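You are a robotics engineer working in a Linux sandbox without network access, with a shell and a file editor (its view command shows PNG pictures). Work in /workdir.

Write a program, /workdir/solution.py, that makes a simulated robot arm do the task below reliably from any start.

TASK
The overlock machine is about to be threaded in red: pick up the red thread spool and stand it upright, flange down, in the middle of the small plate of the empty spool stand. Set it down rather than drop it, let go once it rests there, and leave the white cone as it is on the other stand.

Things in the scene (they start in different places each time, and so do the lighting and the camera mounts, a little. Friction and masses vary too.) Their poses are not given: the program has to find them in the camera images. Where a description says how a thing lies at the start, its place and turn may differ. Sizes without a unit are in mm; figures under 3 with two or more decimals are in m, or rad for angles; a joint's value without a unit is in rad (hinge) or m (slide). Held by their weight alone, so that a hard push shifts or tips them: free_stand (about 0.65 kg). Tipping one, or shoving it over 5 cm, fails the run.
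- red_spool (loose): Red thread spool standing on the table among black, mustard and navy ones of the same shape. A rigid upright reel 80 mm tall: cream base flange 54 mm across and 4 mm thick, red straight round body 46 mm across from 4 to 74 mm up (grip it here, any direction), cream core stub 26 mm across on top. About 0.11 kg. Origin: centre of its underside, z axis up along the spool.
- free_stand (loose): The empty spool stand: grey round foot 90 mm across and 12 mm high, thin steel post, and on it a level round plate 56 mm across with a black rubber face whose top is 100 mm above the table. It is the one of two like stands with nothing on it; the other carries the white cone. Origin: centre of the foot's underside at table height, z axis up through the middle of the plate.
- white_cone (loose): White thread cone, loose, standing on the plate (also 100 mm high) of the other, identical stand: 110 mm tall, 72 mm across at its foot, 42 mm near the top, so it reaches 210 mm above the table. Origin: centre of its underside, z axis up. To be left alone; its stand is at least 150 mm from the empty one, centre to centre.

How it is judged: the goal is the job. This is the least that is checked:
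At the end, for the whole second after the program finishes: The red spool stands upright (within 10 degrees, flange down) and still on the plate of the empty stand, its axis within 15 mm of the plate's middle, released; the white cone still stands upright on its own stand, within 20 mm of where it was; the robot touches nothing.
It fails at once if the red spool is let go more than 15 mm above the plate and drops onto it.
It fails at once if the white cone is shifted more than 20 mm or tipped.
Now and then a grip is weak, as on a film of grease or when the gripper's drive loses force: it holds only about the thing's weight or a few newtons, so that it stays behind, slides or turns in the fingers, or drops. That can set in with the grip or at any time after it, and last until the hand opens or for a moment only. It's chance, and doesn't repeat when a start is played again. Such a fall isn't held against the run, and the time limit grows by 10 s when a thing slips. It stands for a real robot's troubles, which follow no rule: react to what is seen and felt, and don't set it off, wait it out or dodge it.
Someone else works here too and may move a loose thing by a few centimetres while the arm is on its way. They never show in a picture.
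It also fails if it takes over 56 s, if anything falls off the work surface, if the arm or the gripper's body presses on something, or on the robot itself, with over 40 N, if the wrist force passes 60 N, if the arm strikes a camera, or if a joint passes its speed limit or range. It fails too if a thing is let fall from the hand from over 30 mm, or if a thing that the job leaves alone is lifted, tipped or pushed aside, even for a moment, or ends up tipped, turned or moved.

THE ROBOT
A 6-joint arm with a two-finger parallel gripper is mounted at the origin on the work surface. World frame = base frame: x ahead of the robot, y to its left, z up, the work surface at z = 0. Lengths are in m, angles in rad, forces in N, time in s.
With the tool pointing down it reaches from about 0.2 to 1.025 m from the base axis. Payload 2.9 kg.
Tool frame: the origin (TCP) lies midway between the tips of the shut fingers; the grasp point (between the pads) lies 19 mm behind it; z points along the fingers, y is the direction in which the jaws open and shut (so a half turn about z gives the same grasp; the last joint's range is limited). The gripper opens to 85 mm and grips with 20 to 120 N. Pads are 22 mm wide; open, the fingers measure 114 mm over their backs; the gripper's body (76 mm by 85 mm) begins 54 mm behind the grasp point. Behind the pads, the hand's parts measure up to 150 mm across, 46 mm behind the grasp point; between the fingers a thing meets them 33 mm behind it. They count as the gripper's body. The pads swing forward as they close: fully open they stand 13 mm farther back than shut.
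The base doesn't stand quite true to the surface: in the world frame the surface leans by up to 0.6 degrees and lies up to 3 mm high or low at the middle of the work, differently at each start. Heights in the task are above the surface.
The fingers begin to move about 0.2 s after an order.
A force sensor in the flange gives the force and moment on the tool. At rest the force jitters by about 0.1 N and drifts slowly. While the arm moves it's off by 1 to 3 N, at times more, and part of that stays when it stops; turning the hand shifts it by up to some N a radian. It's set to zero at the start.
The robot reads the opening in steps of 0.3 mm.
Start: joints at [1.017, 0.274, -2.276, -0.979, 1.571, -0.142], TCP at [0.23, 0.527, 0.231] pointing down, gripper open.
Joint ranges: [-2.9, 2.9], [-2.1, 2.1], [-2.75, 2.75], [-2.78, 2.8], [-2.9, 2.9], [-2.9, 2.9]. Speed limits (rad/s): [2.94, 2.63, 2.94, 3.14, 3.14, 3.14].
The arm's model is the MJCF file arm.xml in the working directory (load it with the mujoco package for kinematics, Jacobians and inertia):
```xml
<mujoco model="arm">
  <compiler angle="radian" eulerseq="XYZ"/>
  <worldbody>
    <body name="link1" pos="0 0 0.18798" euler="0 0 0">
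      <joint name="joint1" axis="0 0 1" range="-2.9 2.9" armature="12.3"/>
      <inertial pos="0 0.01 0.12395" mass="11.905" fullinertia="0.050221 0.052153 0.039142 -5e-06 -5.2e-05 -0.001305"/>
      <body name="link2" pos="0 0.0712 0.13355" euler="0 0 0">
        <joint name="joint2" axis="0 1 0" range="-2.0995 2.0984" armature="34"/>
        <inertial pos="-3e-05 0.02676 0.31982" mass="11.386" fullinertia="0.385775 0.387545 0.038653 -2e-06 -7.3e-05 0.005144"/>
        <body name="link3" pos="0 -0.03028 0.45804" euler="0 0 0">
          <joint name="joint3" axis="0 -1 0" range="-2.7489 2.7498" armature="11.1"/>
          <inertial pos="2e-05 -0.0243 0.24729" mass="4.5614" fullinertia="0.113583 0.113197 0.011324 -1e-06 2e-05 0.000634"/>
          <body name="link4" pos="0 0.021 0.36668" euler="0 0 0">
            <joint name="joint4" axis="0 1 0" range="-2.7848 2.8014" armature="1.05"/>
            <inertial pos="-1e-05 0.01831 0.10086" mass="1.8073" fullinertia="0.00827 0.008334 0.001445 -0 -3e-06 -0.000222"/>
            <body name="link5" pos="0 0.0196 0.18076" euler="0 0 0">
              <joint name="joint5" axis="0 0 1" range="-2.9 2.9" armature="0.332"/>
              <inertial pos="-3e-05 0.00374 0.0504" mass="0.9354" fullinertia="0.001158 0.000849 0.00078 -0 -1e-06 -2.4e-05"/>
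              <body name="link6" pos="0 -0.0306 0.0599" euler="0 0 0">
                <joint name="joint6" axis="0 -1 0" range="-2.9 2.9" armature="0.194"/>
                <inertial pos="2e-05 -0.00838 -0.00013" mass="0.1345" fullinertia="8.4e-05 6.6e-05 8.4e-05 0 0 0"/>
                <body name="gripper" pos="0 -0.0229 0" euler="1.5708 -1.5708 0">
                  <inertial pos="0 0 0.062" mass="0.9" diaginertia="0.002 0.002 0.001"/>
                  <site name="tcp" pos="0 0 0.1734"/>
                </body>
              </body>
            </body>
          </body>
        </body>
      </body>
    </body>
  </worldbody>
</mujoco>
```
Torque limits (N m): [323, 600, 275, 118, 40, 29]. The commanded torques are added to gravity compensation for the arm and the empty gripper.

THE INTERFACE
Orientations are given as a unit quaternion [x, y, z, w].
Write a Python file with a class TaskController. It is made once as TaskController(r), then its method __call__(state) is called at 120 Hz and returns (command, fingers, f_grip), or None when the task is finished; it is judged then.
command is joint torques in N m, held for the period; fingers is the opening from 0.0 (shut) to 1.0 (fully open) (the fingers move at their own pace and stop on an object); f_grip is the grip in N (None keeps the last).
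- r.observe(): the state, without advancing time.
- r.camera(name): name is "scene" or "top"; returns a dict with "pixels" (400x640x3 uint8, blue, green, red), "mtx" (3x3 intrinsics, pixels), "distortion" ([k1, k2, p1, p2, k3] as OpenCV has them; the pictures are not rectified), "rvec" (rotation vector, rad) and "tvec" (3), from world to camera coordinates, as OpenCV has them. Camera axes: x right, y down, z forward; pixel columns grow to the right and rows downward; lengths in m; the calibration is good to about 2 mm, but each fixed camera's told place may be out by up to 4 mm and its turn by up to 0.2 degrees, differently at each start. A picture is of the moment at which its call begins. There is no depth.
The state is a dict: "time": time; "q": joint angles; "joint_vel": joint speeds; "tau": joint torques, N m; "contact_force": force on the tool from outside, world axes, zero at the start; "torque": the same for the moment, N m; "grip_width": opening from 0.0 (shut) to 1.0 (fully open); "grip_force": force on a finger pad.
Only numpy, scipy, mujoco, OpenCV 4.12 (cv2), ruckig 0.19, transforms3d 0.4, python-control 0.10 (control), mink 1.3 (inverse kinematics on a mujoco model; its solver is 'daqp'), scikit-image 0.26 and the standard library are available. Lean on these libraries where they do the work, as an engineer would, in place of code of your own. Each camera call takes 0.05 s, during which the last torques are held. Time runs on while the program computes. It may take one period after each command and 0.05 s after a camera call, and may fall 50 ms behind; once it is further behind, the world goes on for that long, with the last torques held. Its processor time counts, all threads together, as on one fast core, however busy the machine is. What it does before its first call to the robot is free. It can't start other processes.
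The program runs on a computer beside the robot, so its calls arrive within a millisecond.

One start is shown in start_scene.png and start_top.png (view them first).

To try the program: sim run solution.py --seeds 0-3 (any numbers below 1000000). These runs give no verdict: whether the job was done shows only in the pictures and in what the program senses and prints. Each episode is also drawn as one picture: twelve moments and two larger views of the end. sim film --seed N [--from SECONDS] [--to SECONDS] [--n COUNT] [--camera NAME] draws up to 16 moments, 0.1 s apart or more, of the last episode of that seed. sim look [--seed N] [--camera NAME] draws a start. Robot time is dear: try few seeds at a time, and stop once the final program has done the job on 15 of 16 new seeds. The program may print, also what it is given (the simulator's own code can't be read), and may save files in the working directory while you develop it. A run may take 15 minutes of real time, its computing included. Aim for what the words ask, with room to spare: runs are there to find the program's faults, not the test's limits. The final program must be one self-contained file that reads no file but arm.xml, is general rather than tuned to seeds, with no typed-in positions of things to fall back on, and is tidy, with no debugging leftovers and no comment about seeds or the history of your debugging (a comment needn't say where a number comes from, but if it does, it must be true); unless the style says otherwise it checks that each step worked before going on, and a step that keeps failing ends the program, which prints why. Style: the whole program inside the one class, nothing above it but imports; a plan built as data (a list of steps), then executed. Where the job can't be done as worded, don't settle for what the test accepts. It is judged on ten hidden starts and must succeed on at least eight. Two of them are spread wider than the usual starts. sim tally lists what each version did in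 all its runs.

View /workdir/start_scene.png

View /workdir/start_top.png

```bash
cd /workdir; ls -la; sim --help; nproc; python -V
```

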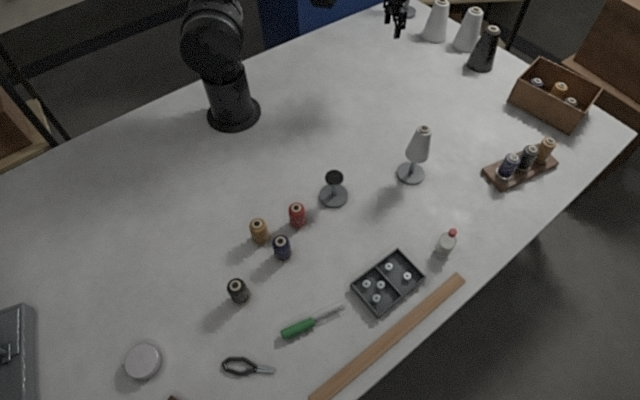

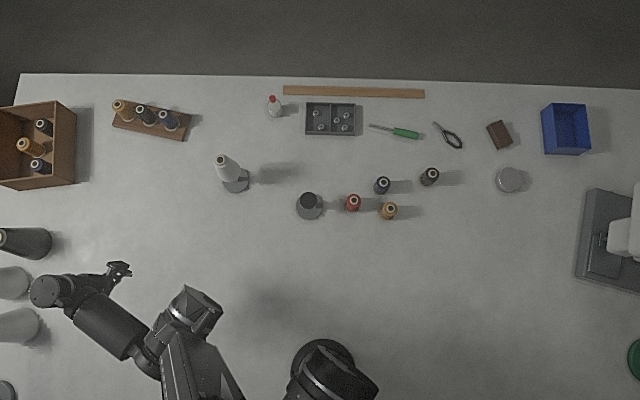

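```text
total 700
drwxr-xr-x  3 agent agent   4096 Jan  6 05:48 .
drwxr-xr-x 23 root  root    4096 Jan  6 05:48 ..
-rw-r--r--  1 agent agent   2091 Jan  1  1970 arm.xml
drwxr-xr-x  2 agent agent   4096 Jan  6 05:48 pics
-rw-r--r--  1 agent agent 346575 Jan  1  1970 start_scene.png
-rw-r--r--  1 agent agent 348538 Jan  1  1970 start_top.png
usage: sim [-h] {run,look,film,tally} ...

positional arguments:
  {run,look,film,tally}

options:
  -h, --help            show this help message and exit
4
Python 3.13.15
```

```bash
cd /workdir; for c in run look film tally; do sim $c --help; done; ls pics; sim look --seed 1; ls pics
```

```text
usage: sim run [-h] [--seeds SEEDS] [--film] program

positional arguments:
  program

options:
  -h, --help     show this help message and exit
  --seeds SEEDS
  --film
usage: sim look [-h] [--seed SEED] [--camera CAMERA]

options:
  -h, --help       show this help message and exit
  --seed SEED
  --camera CAMERA
usage: sim film [-h] [--seed SEED] [--from START] [--to STOP] [--n N]
                [--camera CAMERA]

options:
  -h, --help       show this help message and exit
  --seed SEED
  --from START
  --to STOP
  --n N
  --camera CAMERA
usage: sim tally [-h] [program]

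positional arguments:
  program

options:
  -h, --help  show this help message and exit
picture: /workdir/pics/look_1.png
look_1.png
```

```bash
cd /workdir; mkdir -p data; cat > grab.py <<'E'
import numpy as np, pickle, time, os
class TaskController:
    def __init__(s,r):
        s.r=r
    def __call__(s,st):
        d={n:[s.r.camera(n) for _ in range(3)] for n in("scene","top")}
        d['st']=st
        k=len(os.listdir('data'))
        pickle.dump(d,open(f'data/{time.time_ns()}.pkl','wb'))
        print(st, {n:{k:v for k,v in d[n][0].items() if k!='pixels'} for n in ("scene","top")})
        return None
E
sim run grab.py --seeds 0-1; ls data pics
```

View /workdir/pics/look_1.png

```text
seed 0: ran (1.6 s)
  peaks (forces smoothed over 0.04 s; joint_speed as a share of its limit): {'wrist_N': 0.03, 'joint_speed': 0.0}
  printed:
    {'time': 0.0, 'q': array([ 1.01669846,  0.27429442, -2.27618355, -0.97846807,  1.57080027,
           -0.14230677]), 'joint_vel': array([ 3.30946901e-04, -1.91349985e-04, -6.68327336e-04, -2.78610506e-04,
           -5.49793377e-04, -2.16092343e-05]), 'tau': array([-3.64430363e-02, -4.00616375e+01,  1.99976053e+01, -6.37326671e+00,
           -8.08743620e-03,  1.03587016e-02]), 'contact_force': array([0., 0., 0.]), 'torque': array([-7.52444737e-05, -1.05871378e-03,  6.40426978e-04]), 'grip_force': 0.0, 'grip_width': 1.001334894613583} {'scene': {'mtx': array([[366.97595555,   0.        , 324.11261422],
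           [  0.        , 366.97595555, 199.93285184],
           [  0.        ,   0.        ,   1.        ]]), 'distortion': array([-0.07758496,  0.        ,  0.        ,  0.        ,  0.        ]), 'rvec': array([ 2.32550523,  1.15977714, -0.33888869]), 'tvec': array([-0.31970794, -0.30229527,  1.34260096])}, 'top': {'mtx': array([[379.9432739 ,   0.        , 321.34128298],
           [  0.        , 379.9432739 , 203.28259856],
           [  0.        ,   0.        ,   1.        ]]), 'distortion': array([-0.04218986,  0.        ,  0.        ,  0.        ,  0.        ]), 'rvec': array([ 2.07525666, -2.12523744,  0.23142624]), 'tvec': array([0.00325034, 0.54017004, 1.10906344])}}
seed 1: ran (1.6 s)
  peaks (forces smoothed over 0.04 s; joint_speed as a share of its limit): {'wrist_N': 0.04, 'joint_speed': 0.0}
  printed:
    {'time': 0.0, 'q': array([ 1.0167067 ,  0.27429391, -2.27619288, -0.97847083,  1.57080161,
           -0.14229846]), 'joint_vel': array([-1.24311349e-04,  1.29502267e-04, -5.71418754e-04, -3.20600480e-05,
            7.15583125e-04,  5.52809938e-04]), 'tau': array([-3.27680480e-01, -3.96302822e+01,  2.02134507e+01, -6.37847549e+00,
            1.69870020e-02,  2.41542420e-02]), 'contact_force': array([0., 0., 0.]), 'torque': array([0.0122711 , 0.00818026, 0.00462388]), 'grip_force': 0.0, 'grip_width': 1.001334894613583} {'scene': {'mtx': array([[366.97595555,   0.        , 324.11261422],
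           [  0.        , 366.97595555, 199.93285184],
           [  0.        ,   0.        ,   1.        ]]), 'distortion': array([-0.07758496,  0.        ,  0.        ,  0.        ,  0.        ]), 'rvec': array([ 2.31231897,  1.10082239, -0.35144562]), 'tvec': array([-0.34174162, -0.27887794,  1.32470159])}, 'top': {'mtx': array([[379.9432739 ,   0.        , 321.34128298],
           [  0.        , 379.9432739 , 203.28259856],
           [  0.        ,   0.        ,   1.        ]]), 'distortion': array([-0.04218986,  0.        ,  0.        ,  0.        ,  0.        ]), 'rvec': array([ 2.05925414, -2.14283083,  0.23286618]), 'tvec': array([0.02487207, 0.5388413 , 1.13191632])}}
2 run
data:
1799214552687164105.pkl
1799214553418510960.pkl

pics:
look_1.png
```

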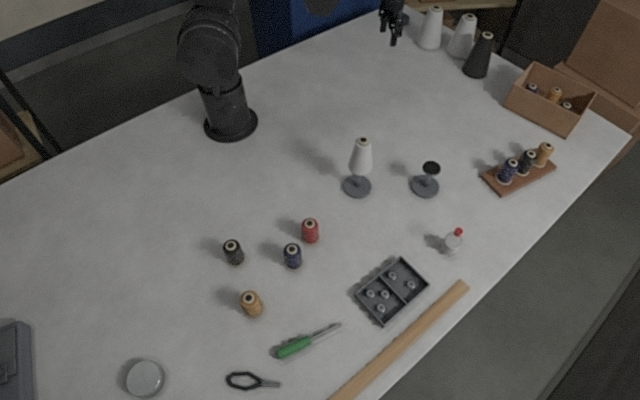

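```bash
cd /workdir; sed -i '/print(/d' grab.py; sim run grab.py --seeds 2-15 | grep -c ran; cat > view.py <<'E'
import pickle,glob,cv2,numpy as np
D=[pickle.load(open(f,'rb')) for f in sorted(glob.glob('data/*.pkl'))]
for n in('scene','top'):
    ims=[d[n][0]['pixels'] for d in D]
    ims=[i[80:340,160:540] if n=='scene' else i[70:330,130:510] for i in ims]
    cv2.imwrite(f'pics/all_{n}.png',np.vstack([np.hstack(ims[i:i+4]) for i in range(0,16,4)]))
for d in D[:4]:
  for n in('scene','top'):
    c=d[n][0];R=cv2.Rodrigues(c['rvec'])[0];print(n,-R.T@c['tvec'], np.std(d[n][0]['pixels'].astype(float)-d[n][1]['pixels']))
E
python view.py
```

View /workdir/pics/all_scene.png

View /workdir/pics/all_top.png

```text
14
scene [ 0.98779261 -0.36222465  0.91785271] 3.4359125218533686
top [0.27446101 0.00478074 1.22345879] 4.0480600806507505
scene [ 0.97842244 -0.34607124  0.95869556] 3.5314040634830923
top [ 0.27957409 -0.01239442  1.20145772] 3.6125310098741363
scene [ 0.98380327 -0.36229901  0.94067186] 3.408634256396721
top [0.27347353 0.00618855 1.2120513 ] 4.0014543254607196
scene [ 0.99653727 -0.34273898  0.94362895] 3.6382991416453407
top [0.27185688 0.0135299  1.22358586] 4.021555725366716
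```

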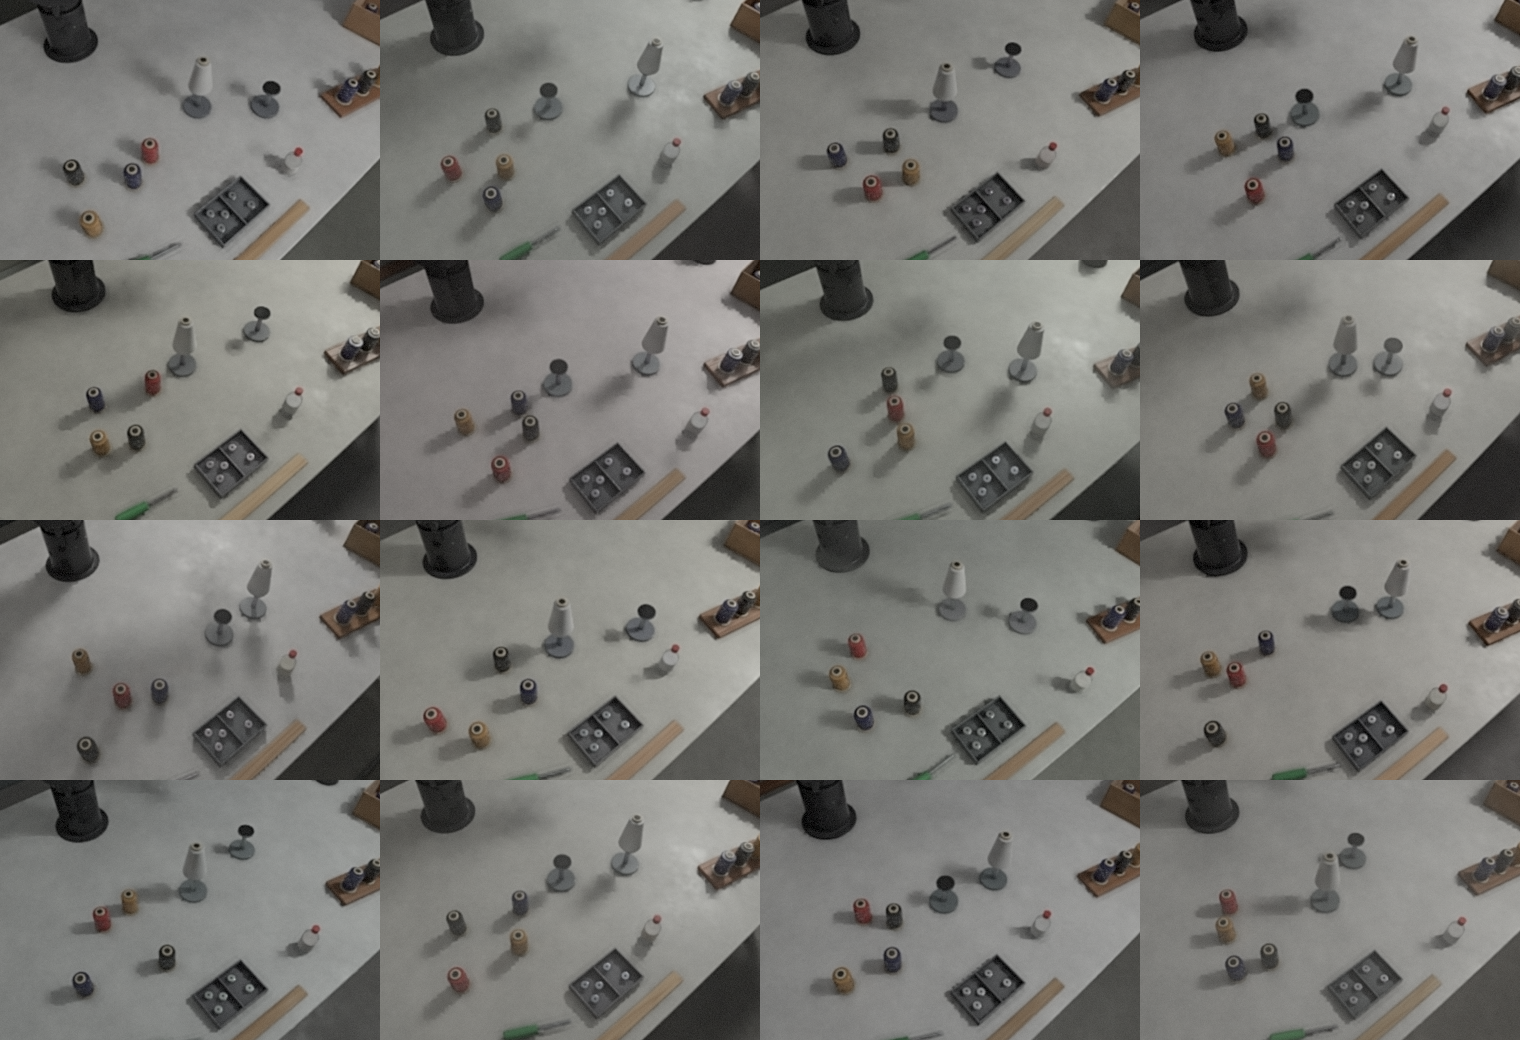

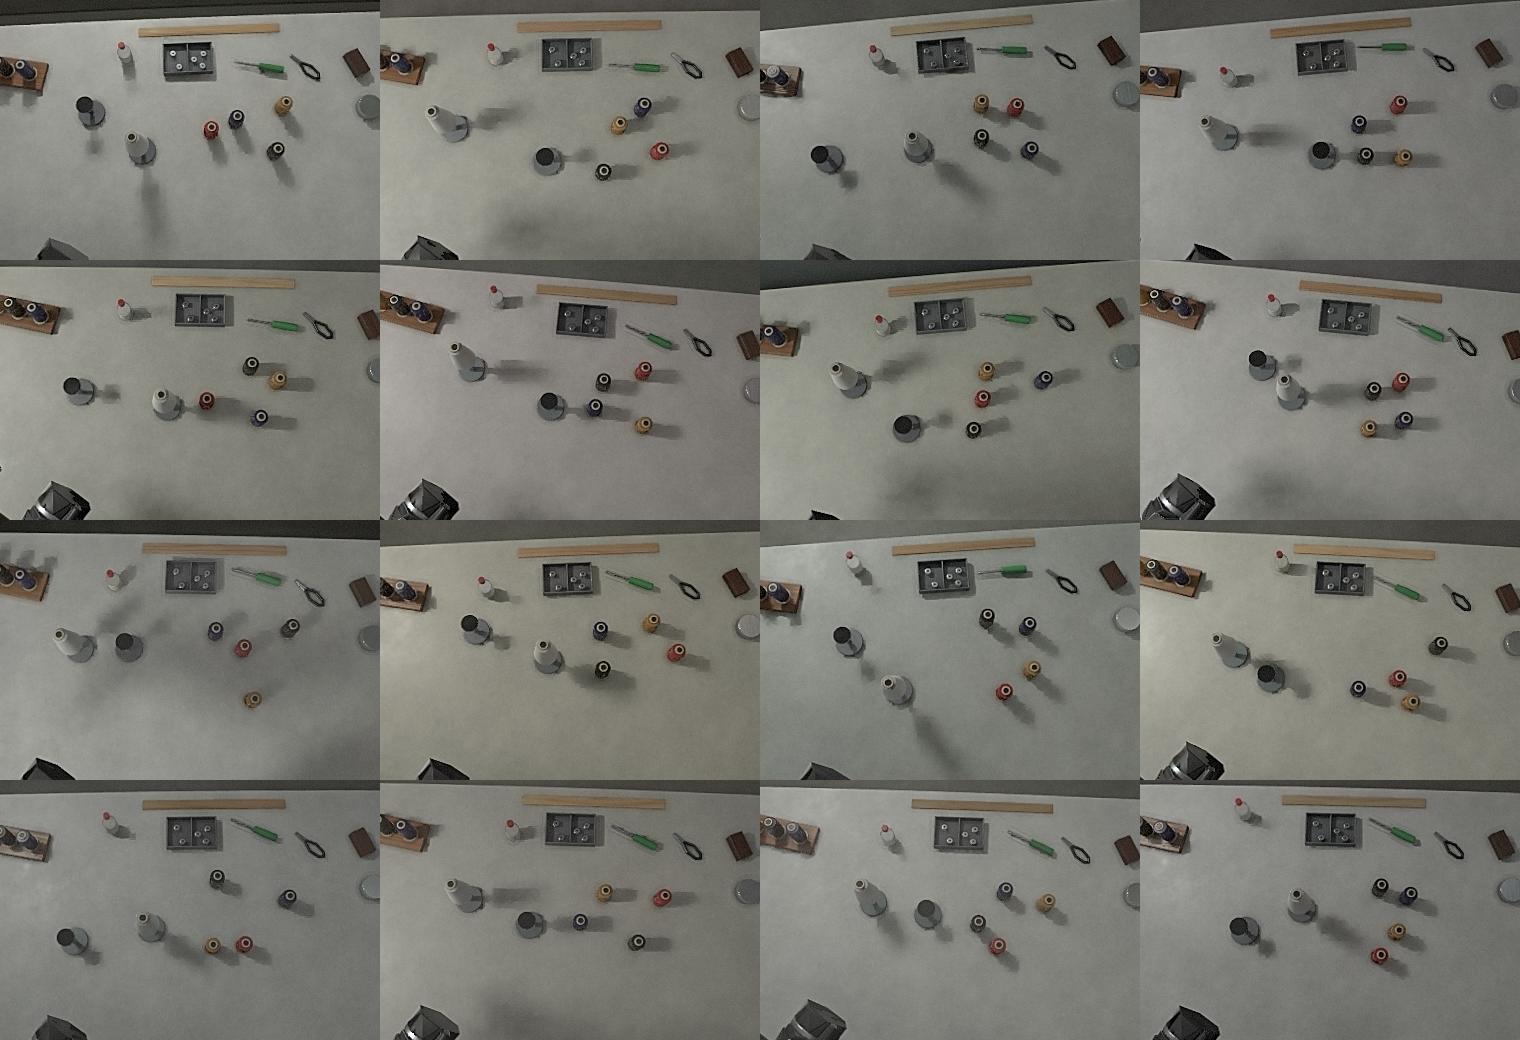

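```bash
cd /workdir; cat > view2.py <<'E'
import pickle,glob,cv2,numpy as np
D=[pickle.load(open(f,'rb')) for f in sorted(glob.glob('data/*.pkl'))]
rows=[]
for k in (0,7,15):
    a=np.mean([c['pixels'] for c in D[k]['scene']],0)[120:280,220:470];b=np.mean([c['pixels'] for c in D[k]['top']],0)[110:270,190:440]
    rows.append(np.hstack([a,b]))
cv2.imwrite('pics/z.png',cv2.resize(np.clip(np.vstack(rows)*1.4,0,255).astype(np.uint8),None,fx=3.5,fy=3.5,interpolation=cv2.INTER_CUBIC))
E
python view2.py
```

View /workdir/pics/z.png

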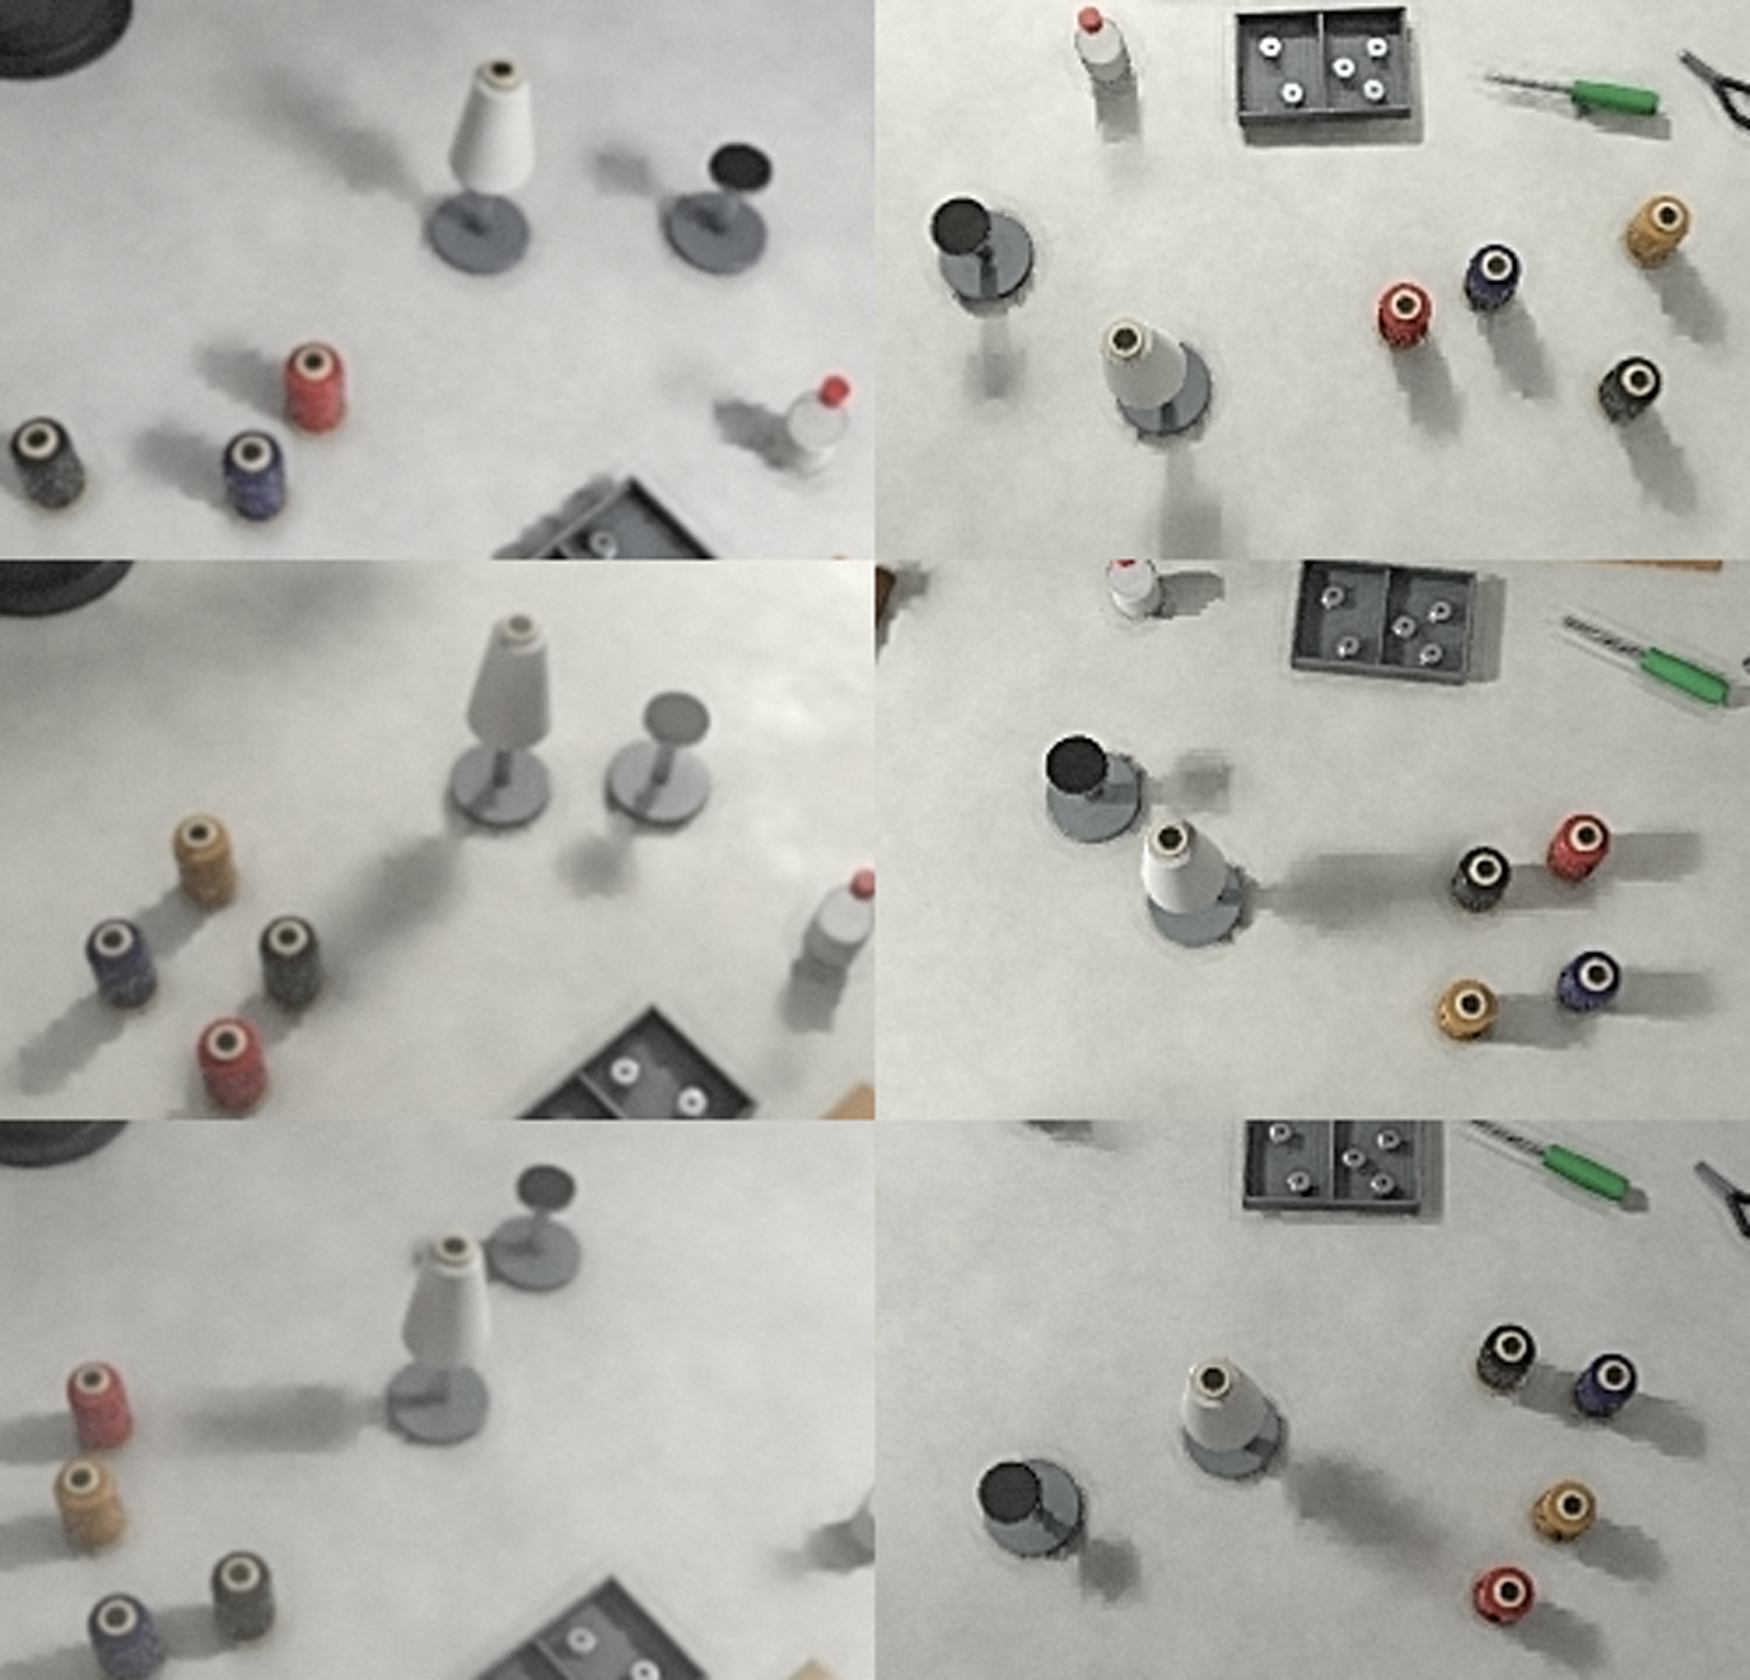

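```bash
cd /workdir; cat > p1.py <<'E'
import pickle,glob,cv2,numpy as np,time
from skimage.feature import peak_local_max
D=[pickle.load(open(f,'rb')) for f in sorted(glob.glob('data/*.pkl'))]
def plan(c,img,z,lo,n,res):
    R=cv2.Rodrigues(c['rvec'])[0]
    H=np.c_[R[:,1]*res,R[:,0]*res,R@[lo[0],lo[1],z]+c['tvec']]
    mx,my=cv2.initUndistortRectifyMap(c['mtx'],c['distortion'],np.linalg.inv(H),np.eye(3),(n[1],n[0]),cv2.CV_32FC1)
    return cv2.remap(img,mx,my,cv2.INTER_CUBIC,borderMode=cv2.BORDER_REPLICATE)
def rim(im,rs,res):
    g=cv2.GaussianBlur(np.log(np.maximum(im,0)+20),(0,0),0.0012/res)
    gy=cv2.Sobel(g,-1,1,0)/8/res;gx=cv2.Sobel(g,-1,0,1)/8/res
    m=np.hypot(gx,gy)+12
    k=int(max(abs(r) for r in rs)/res)+4
    X,Y=np.mgrid[-k:k+1,-k:k+1]*res;d=np.hypot(X,Y)+1e-9
    w=0
    for r in rs:
        a=np.exp(-.5*((d-abs(r))/0.0012)**2);w=w+np.sign(r)*a/a.sum()/len(rs)
    return cv2.filter2D(gx/m,-1,w*X/d)+cv2.filter2D(gy/m,-1,w*Y/d)
lo=(0.2,-0.6);n=(350,600);res=0.002
M={'spool':[(0.08,(0.0065,-0.0135))],'plate':[(0.1,(0.028,))],'foot':[(0.010,(0.045,))],'tip':[(0.21,(0.008,))],'stand':[(0.1,(0.028,)),(0.1,(0.028,)),(0.01,(0.045,))],'cone':[(0.21,(0.008,)),(0.01,(0.045,))]}
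for i,d in enumerate(D):
    print('--',i)
    for name in('spool','stand','cone'):
        t=time.time();S={}
        for cn in('scene','top'):
            im=np.mean([c['pixels'] for c in d[cn]],0).astype(np.float32)[...,0].copy()
            S[cn]=np.mean([rim(plan(d[cn][0],im,z,lo,n,res),rs,res) for z,rs in M[name]],0)
        ke=cv2.getStructuringElement(cv2.MORPH_ELLIPSE,(9,9))
        J=cv2.GaussianBlur(np.minimum(cv2.dilate(S['scene'],ke),cv2.dilate(S['top'],ke)),(0,0),1.5)
        pk=peak_local_max(J,min_distance=15,num_peaks=7 if name=='spool' else 3)
        s=''
        for p in pk:
            o=[]
            for cn in S:
                w=S[cn][p[0]-7:p[0]+8,p[1]-7:p[1]+8];o.append(np.unravel_index(w.argmax(),w.shape))
            s+=' (%.2f %.2f|%.2f|%d %d)'%(*(lo+p*res),J[tuple(p)],*(2*np.subtract(*o)))
        print(name,s,'%.0fms'%(1e3*(time.time()-t)))
E
python p1.py
```

```text
-- 0
spool  (0.48 -0.26|0.83|6 -8) (0.59 -0.14|0.80|6 -6) (0.63 -0.30|0.79|6 -8) (0.79 0.56|0.78|-6 2) (0.56 -0.06|0.72|6 -8) (0.80 -0.02|0.34|-4 4) (0.84 0.01|0.32|6 10) 78ms
stand  (0.64 0.33|0.65|8 -12) (0.50 0.16|0.35|2 -12) (0.80 -0.06|0.27|-6 -8) 140ms
cone  (0.50 0.17|0.60|6 -8) (0.86 -0.04|0.27|2 -8) (0.69 -0.21|0.27|-2 -10) 96ms
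-- 1
spool  (0.62 -0.24|0.80|-10 0) (0.48 -0.28|0.75|-10 0) (0.42 -0.10|0.72|-12 0) (0.56 -0.16|0.68|-10 0) (0.81 -0.03|0.32|0 10) (0.83 0.04|0.27|4 -8) (0.80 0.50|0.27|14 10) 51ms
stand  (0.46 0.07|0.68|-8 0) (0.57 0.37|0.33|-10 2) (0.48 -0.28|0.29|24 -14) 135ms
cone  (0.58 0.36|0.41|-6 -12) (0.54 -0.14|0.30|12 -12) (0.81 -0.07|0.28|4 -2) 101ms
-- 2
spool  (0.60 -0.22|0.84|4 -4) (0.46 -0.24|0.81|4 -4) (0.51 -0.10|0.80|4 -2) (0.63 -0.11|0.78|2 -2) (0.77 0.56|0.43|10 2) (0.84 -0.09|0.31|4 4) (0.80 -0.01|0.31|4 -6) 54ms
stand  (0.50 0.39|0.77|0 -4) (0.50 0.10|0.37|-4 -6) (0.81 0.05|0.28|-2 0) 145ms
cone  (0.50 0.10|0.72|2 -2) (0.50 0.39|0.33|2 0) (0.24 0.57|0.27|-14 -8) 103ms
-- 3
spool  (0.62 -0.23|0.87|-4 2) (0.57 -0.10|0.85|-4 2) (0.46 -0.11|0.76|-2 2) (0.45 -0.22|0.69|-2 2) (0.77 0.57|0.42|10 6) (0.77 0.50|0.35|12 -2) (0.80 -0.01|0.31|6 -4) 54ms
stand  (0.49 0.03|0.71|-2 0) (0.58 0.34|0.34|-4 0) (0.46 -0.22|0.28|26 -14) 143ms
cone  (0.57 0.34|0.58|-6 2) (0.81 -0.07|0.32|12 -2) (0.76 0.53|0.29|4 4) 103ms
-- 4
spool  (0.62 -0.17|0.87|0 2) (0.45 -0.19|0.83|2 0) (0.57 -0.25|0.80|0 2) (0.50 -0.03|0.68|2 0) (0.79 0.55|0.41|-6 2) (0.80 -0.02|0.35|-2 10) (0.79 0.45|0.27|0 16) 54ms
stand  (0.53 0.38|0.72|4 -4) (0.59 -0.25|0.33|16 -16) (0.49 0.10|0.31|6 -4) 144ms
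cone  (0.48 0.10|0.54|2 0) (0.24 0.57|0.30|-10 -8) (0.53 0.38|0.29|6 2) 99ms
-- 5
spool  (0.64 -0.21|0.85|0 2) (0.59 -0.09|0.85|0 4) (0.51 -0.07|0.78|-4 2) (0.46 -0.22|0.72|-4 2) (0.78 0.55|0.38|-12 0) (0.77 0.51|0.35|0 2) (0.84 -0.08|0.32|6 -10) 49ms
stand  (0.50 0.08|0.69|0 4) (0.61 0.35|0.34|0 4) (0.56 -0.08|0.31|-26 0) 141ms
cone  (0.61 0.35|0.50|-4 4) (0.50 0.07|0.26|0 2) (0.76 0.52|0.24|10 12) 96ms
-- 6
spool  (0.56 -0.31|0.83|6 0) (0.52 -0.11|0.81|4 0) (0.61 -0.13|0.76|4 -2) (0.43 -0.07|0.71|6 -2) (0.79 0.55|0.64|-8 6) (0.81 -0.02|0.29|16 8) (0.82 -0.09|0.27|-8 -2) 51ms
stand  (0.45 0.14|0.73|10 -4) (0.58 -0.13|0.35|-18 -8) (0.61 0.29|0.33|8 -6) 140ms
cone  (0.61 0.30|0.57|6 -4) (0.24 0.56|0.33|2 -16) (0.54 -0.11|0.32|-4 0) 101ms
-- 7
spool  (0.56 -0.11|0.85|0 2) (0.60 -0.20|0.84|-2 2) (0.48 -0.21|0.82|0 2) (0.44 -0.11|0.65|0 2) (0.78 0.49|0.34|0 -12) (0.77 0.56|0.33|16 8) (0.80 -0.02|0.31|2 8) 52ms
stand  (0.61 0.25|0.69|2 2) (0.53 0.14|0.30|8 22) (0.78 0.49|0.28|0 -8) 143ms
cone  (0.53 0.15|0.59|0 2) (0.81 -0.08|0.33|10 -10) (0.87 -0.05|0.32|8 -6) 105ms
-- 8
spool  (0.64 -0.32|0.86|2 2) (0.62 -0.08|0.85|2 2) (0.57 -0.17|0.84|2 2) (0.41 -0.20|0.58|2 2) (0.78 0.56|0.55|-10 14) (0.78 0.48|0.33|4 6) (0.80 -0.02|0.27|0 10) 51ms
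stand  (0.57 0.19|0.69|4 0) (0.56 0.35|0.33|4 0) (0.42 -0.20|0.28|28 -16) 139ms
cone  (0.56 0.36|0.47|14 -10) (0.23 0.57|0.31|2 -12) (0.82 -0.05|0.27|0 -14) 102ms
-- 9
spool  (0.62 -0.10|0.85|-6 2) (0.49 -0.10|0.83|-6 2) (0.54 -0.34|0.81|-8 2) (0.64 -0.27|0.81|-6 0) (0.77 0.56|0.40|10 2) (0.84 -0.08|0.30|2 -14) (0.83 -0.03|0.30|4 6) 52ms
stand  (0.65 0.31|0.71|-4 0) (0.54 0.07|0.32|-8 0) (0.81 0.05|0.28|-6 -2) 136ms
cone  (0.54 0.08|0.54|-6 0) (0.65 0.31|0.30|2 4) (0.79 0.51|0.27|-8 4) 98ms
-- 10
spool  (0.61 -0.26|0.88|2 0) (0.65 -0.13|0.87|2 -2) (0.47 -0.25|0.78|2 -2) (0.79 0.55|0.73|-10 4) (0.41 -0.16|0.72|4 -2) (0.84 -0.09|0.35|-4 4) (0.84 0.01|0.33|4 -4) 53ms
stand  (0.61 0.32|0.66|6 -6) (0.44 0.17|0.30|-4 -8) (0.77 0.50|0.27|6 -10) 137ms
cone  (0.44 0.17|0.53|4 -4) (0.24 0.56|0.27|-2 -20) (0.82 -0.06|0.27|16 -12) 95ms
-- 11
spool  (0.59 -0.33|0.87|4 -2) (0.47 -0.20|0.84|2 -2) (0.43 -0.08|0.75|4 -4) (0.40 -0.24|0.66|4 -2) (0.78 0.55|0.66|-8 6) (0.80 -0.02|0.34|2 4) (0.79 0.47|0.34|6 -8) 51ms
stand  (0.46 0.20|0.67|8 -6) (0.80 0.05|0.33|0 -4) (0.53 0.33|0.32|8 -4) 142ms
cone  (0.53 0.33|0.63|6 -4) (0.46 0.20|0.30|14 -2) (0.23 0.56|0.30|-12 -16) 98ms
-- 12
spool  (0.58 -0.30|0.85|-2 -2) (0.65 -0.08|0.85|-4 -2) (0.44 -0.16|0.74|-4 -2) (0.43 -0.06|0.66|-4 0) (0.79 0.55|0.41|-16 8) (0.79 0.48|0.32|8 -2) (0.80 -0.01|0.31|2 -4) 53ms
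stand  (0.46 0.38|0.70|0 -4) (0.49 0.13|0.36|2 -6) (0.81 0.05|0.29|-6 0) 159ms
cone  (0.49 0.13|0.62|-2 0) (0.46 0.38|0.29|0 -4) (0.68 -0.33|0.27|-6 10) 142ms
-- 13
spool  (0.44 -0.22|0.82|2 4) (0.58 -0.30|0.81|4 2) (0.59 -0.12|0.76|2 4) (0.50 -0.04|0.76|2 4) (0.78 0.55|0.36|-12 2) (0.82 -0.03|0.29|14 14) (0.86 -0.06|0.29|0 2) 74ms
stand  (0.49 0.12|0.70|4 2) (0.79 0.49|0.30|2 -8) (0.57 0.32|0.30|6 10) 203ms
cone  (0.57 0.33|0.45|-2 6) (0.84 -0.08|0.35|6 0) (0.77 0.53|0.25|4 6) 142ms
-- 14
spool  (0.61 -0.15|0.82|6 -4) (0.58 -0.29|0.79|4 -4) (0.50 -0.07|0.76|4 -4) (0.43 -0.13|0.72|6 -4) (0.79 0.56|0.53|-12 10) (0.85 0.00|0.31|10 10) (0.80 -0.01|0.29|8 -8) 68ms
stand  (0.53 0.09|0.71|6 -4) (0.56 0.28|0.30|2 -6) (0.81 0.05|0.25|0 -6) 151ms
cone  (0.57 0.27|0.49|2 -2) (0.53 0.09|0.30|12 -2) (0.68 -0.32|0.27|14 22) 104ms
-- 15
spool  (0.59 -0.25|0.84|0 0) (0.61 -0.16|0.80|2 -2) (0.47 -0.21|0.75|0 0) (0.39 -0.16|0.65|0 0) (0.78 0.56|0.43|-10 12) (0.84 -0.09|0.30|-4 4) (0.86 0.04|0.28|0 4) 53ms
stand  (0.47 0.27|0.69|4 -4) (0.45 -0.19|0.35|-14 18) (0.54 0.09|0.33|0 -4) 139ms
cone  (0.54 0.09|0.53|2 0) (0.47 0.26|0.30|12 2) (0.79 0.52|0.25|-2 -2) 101ms
```

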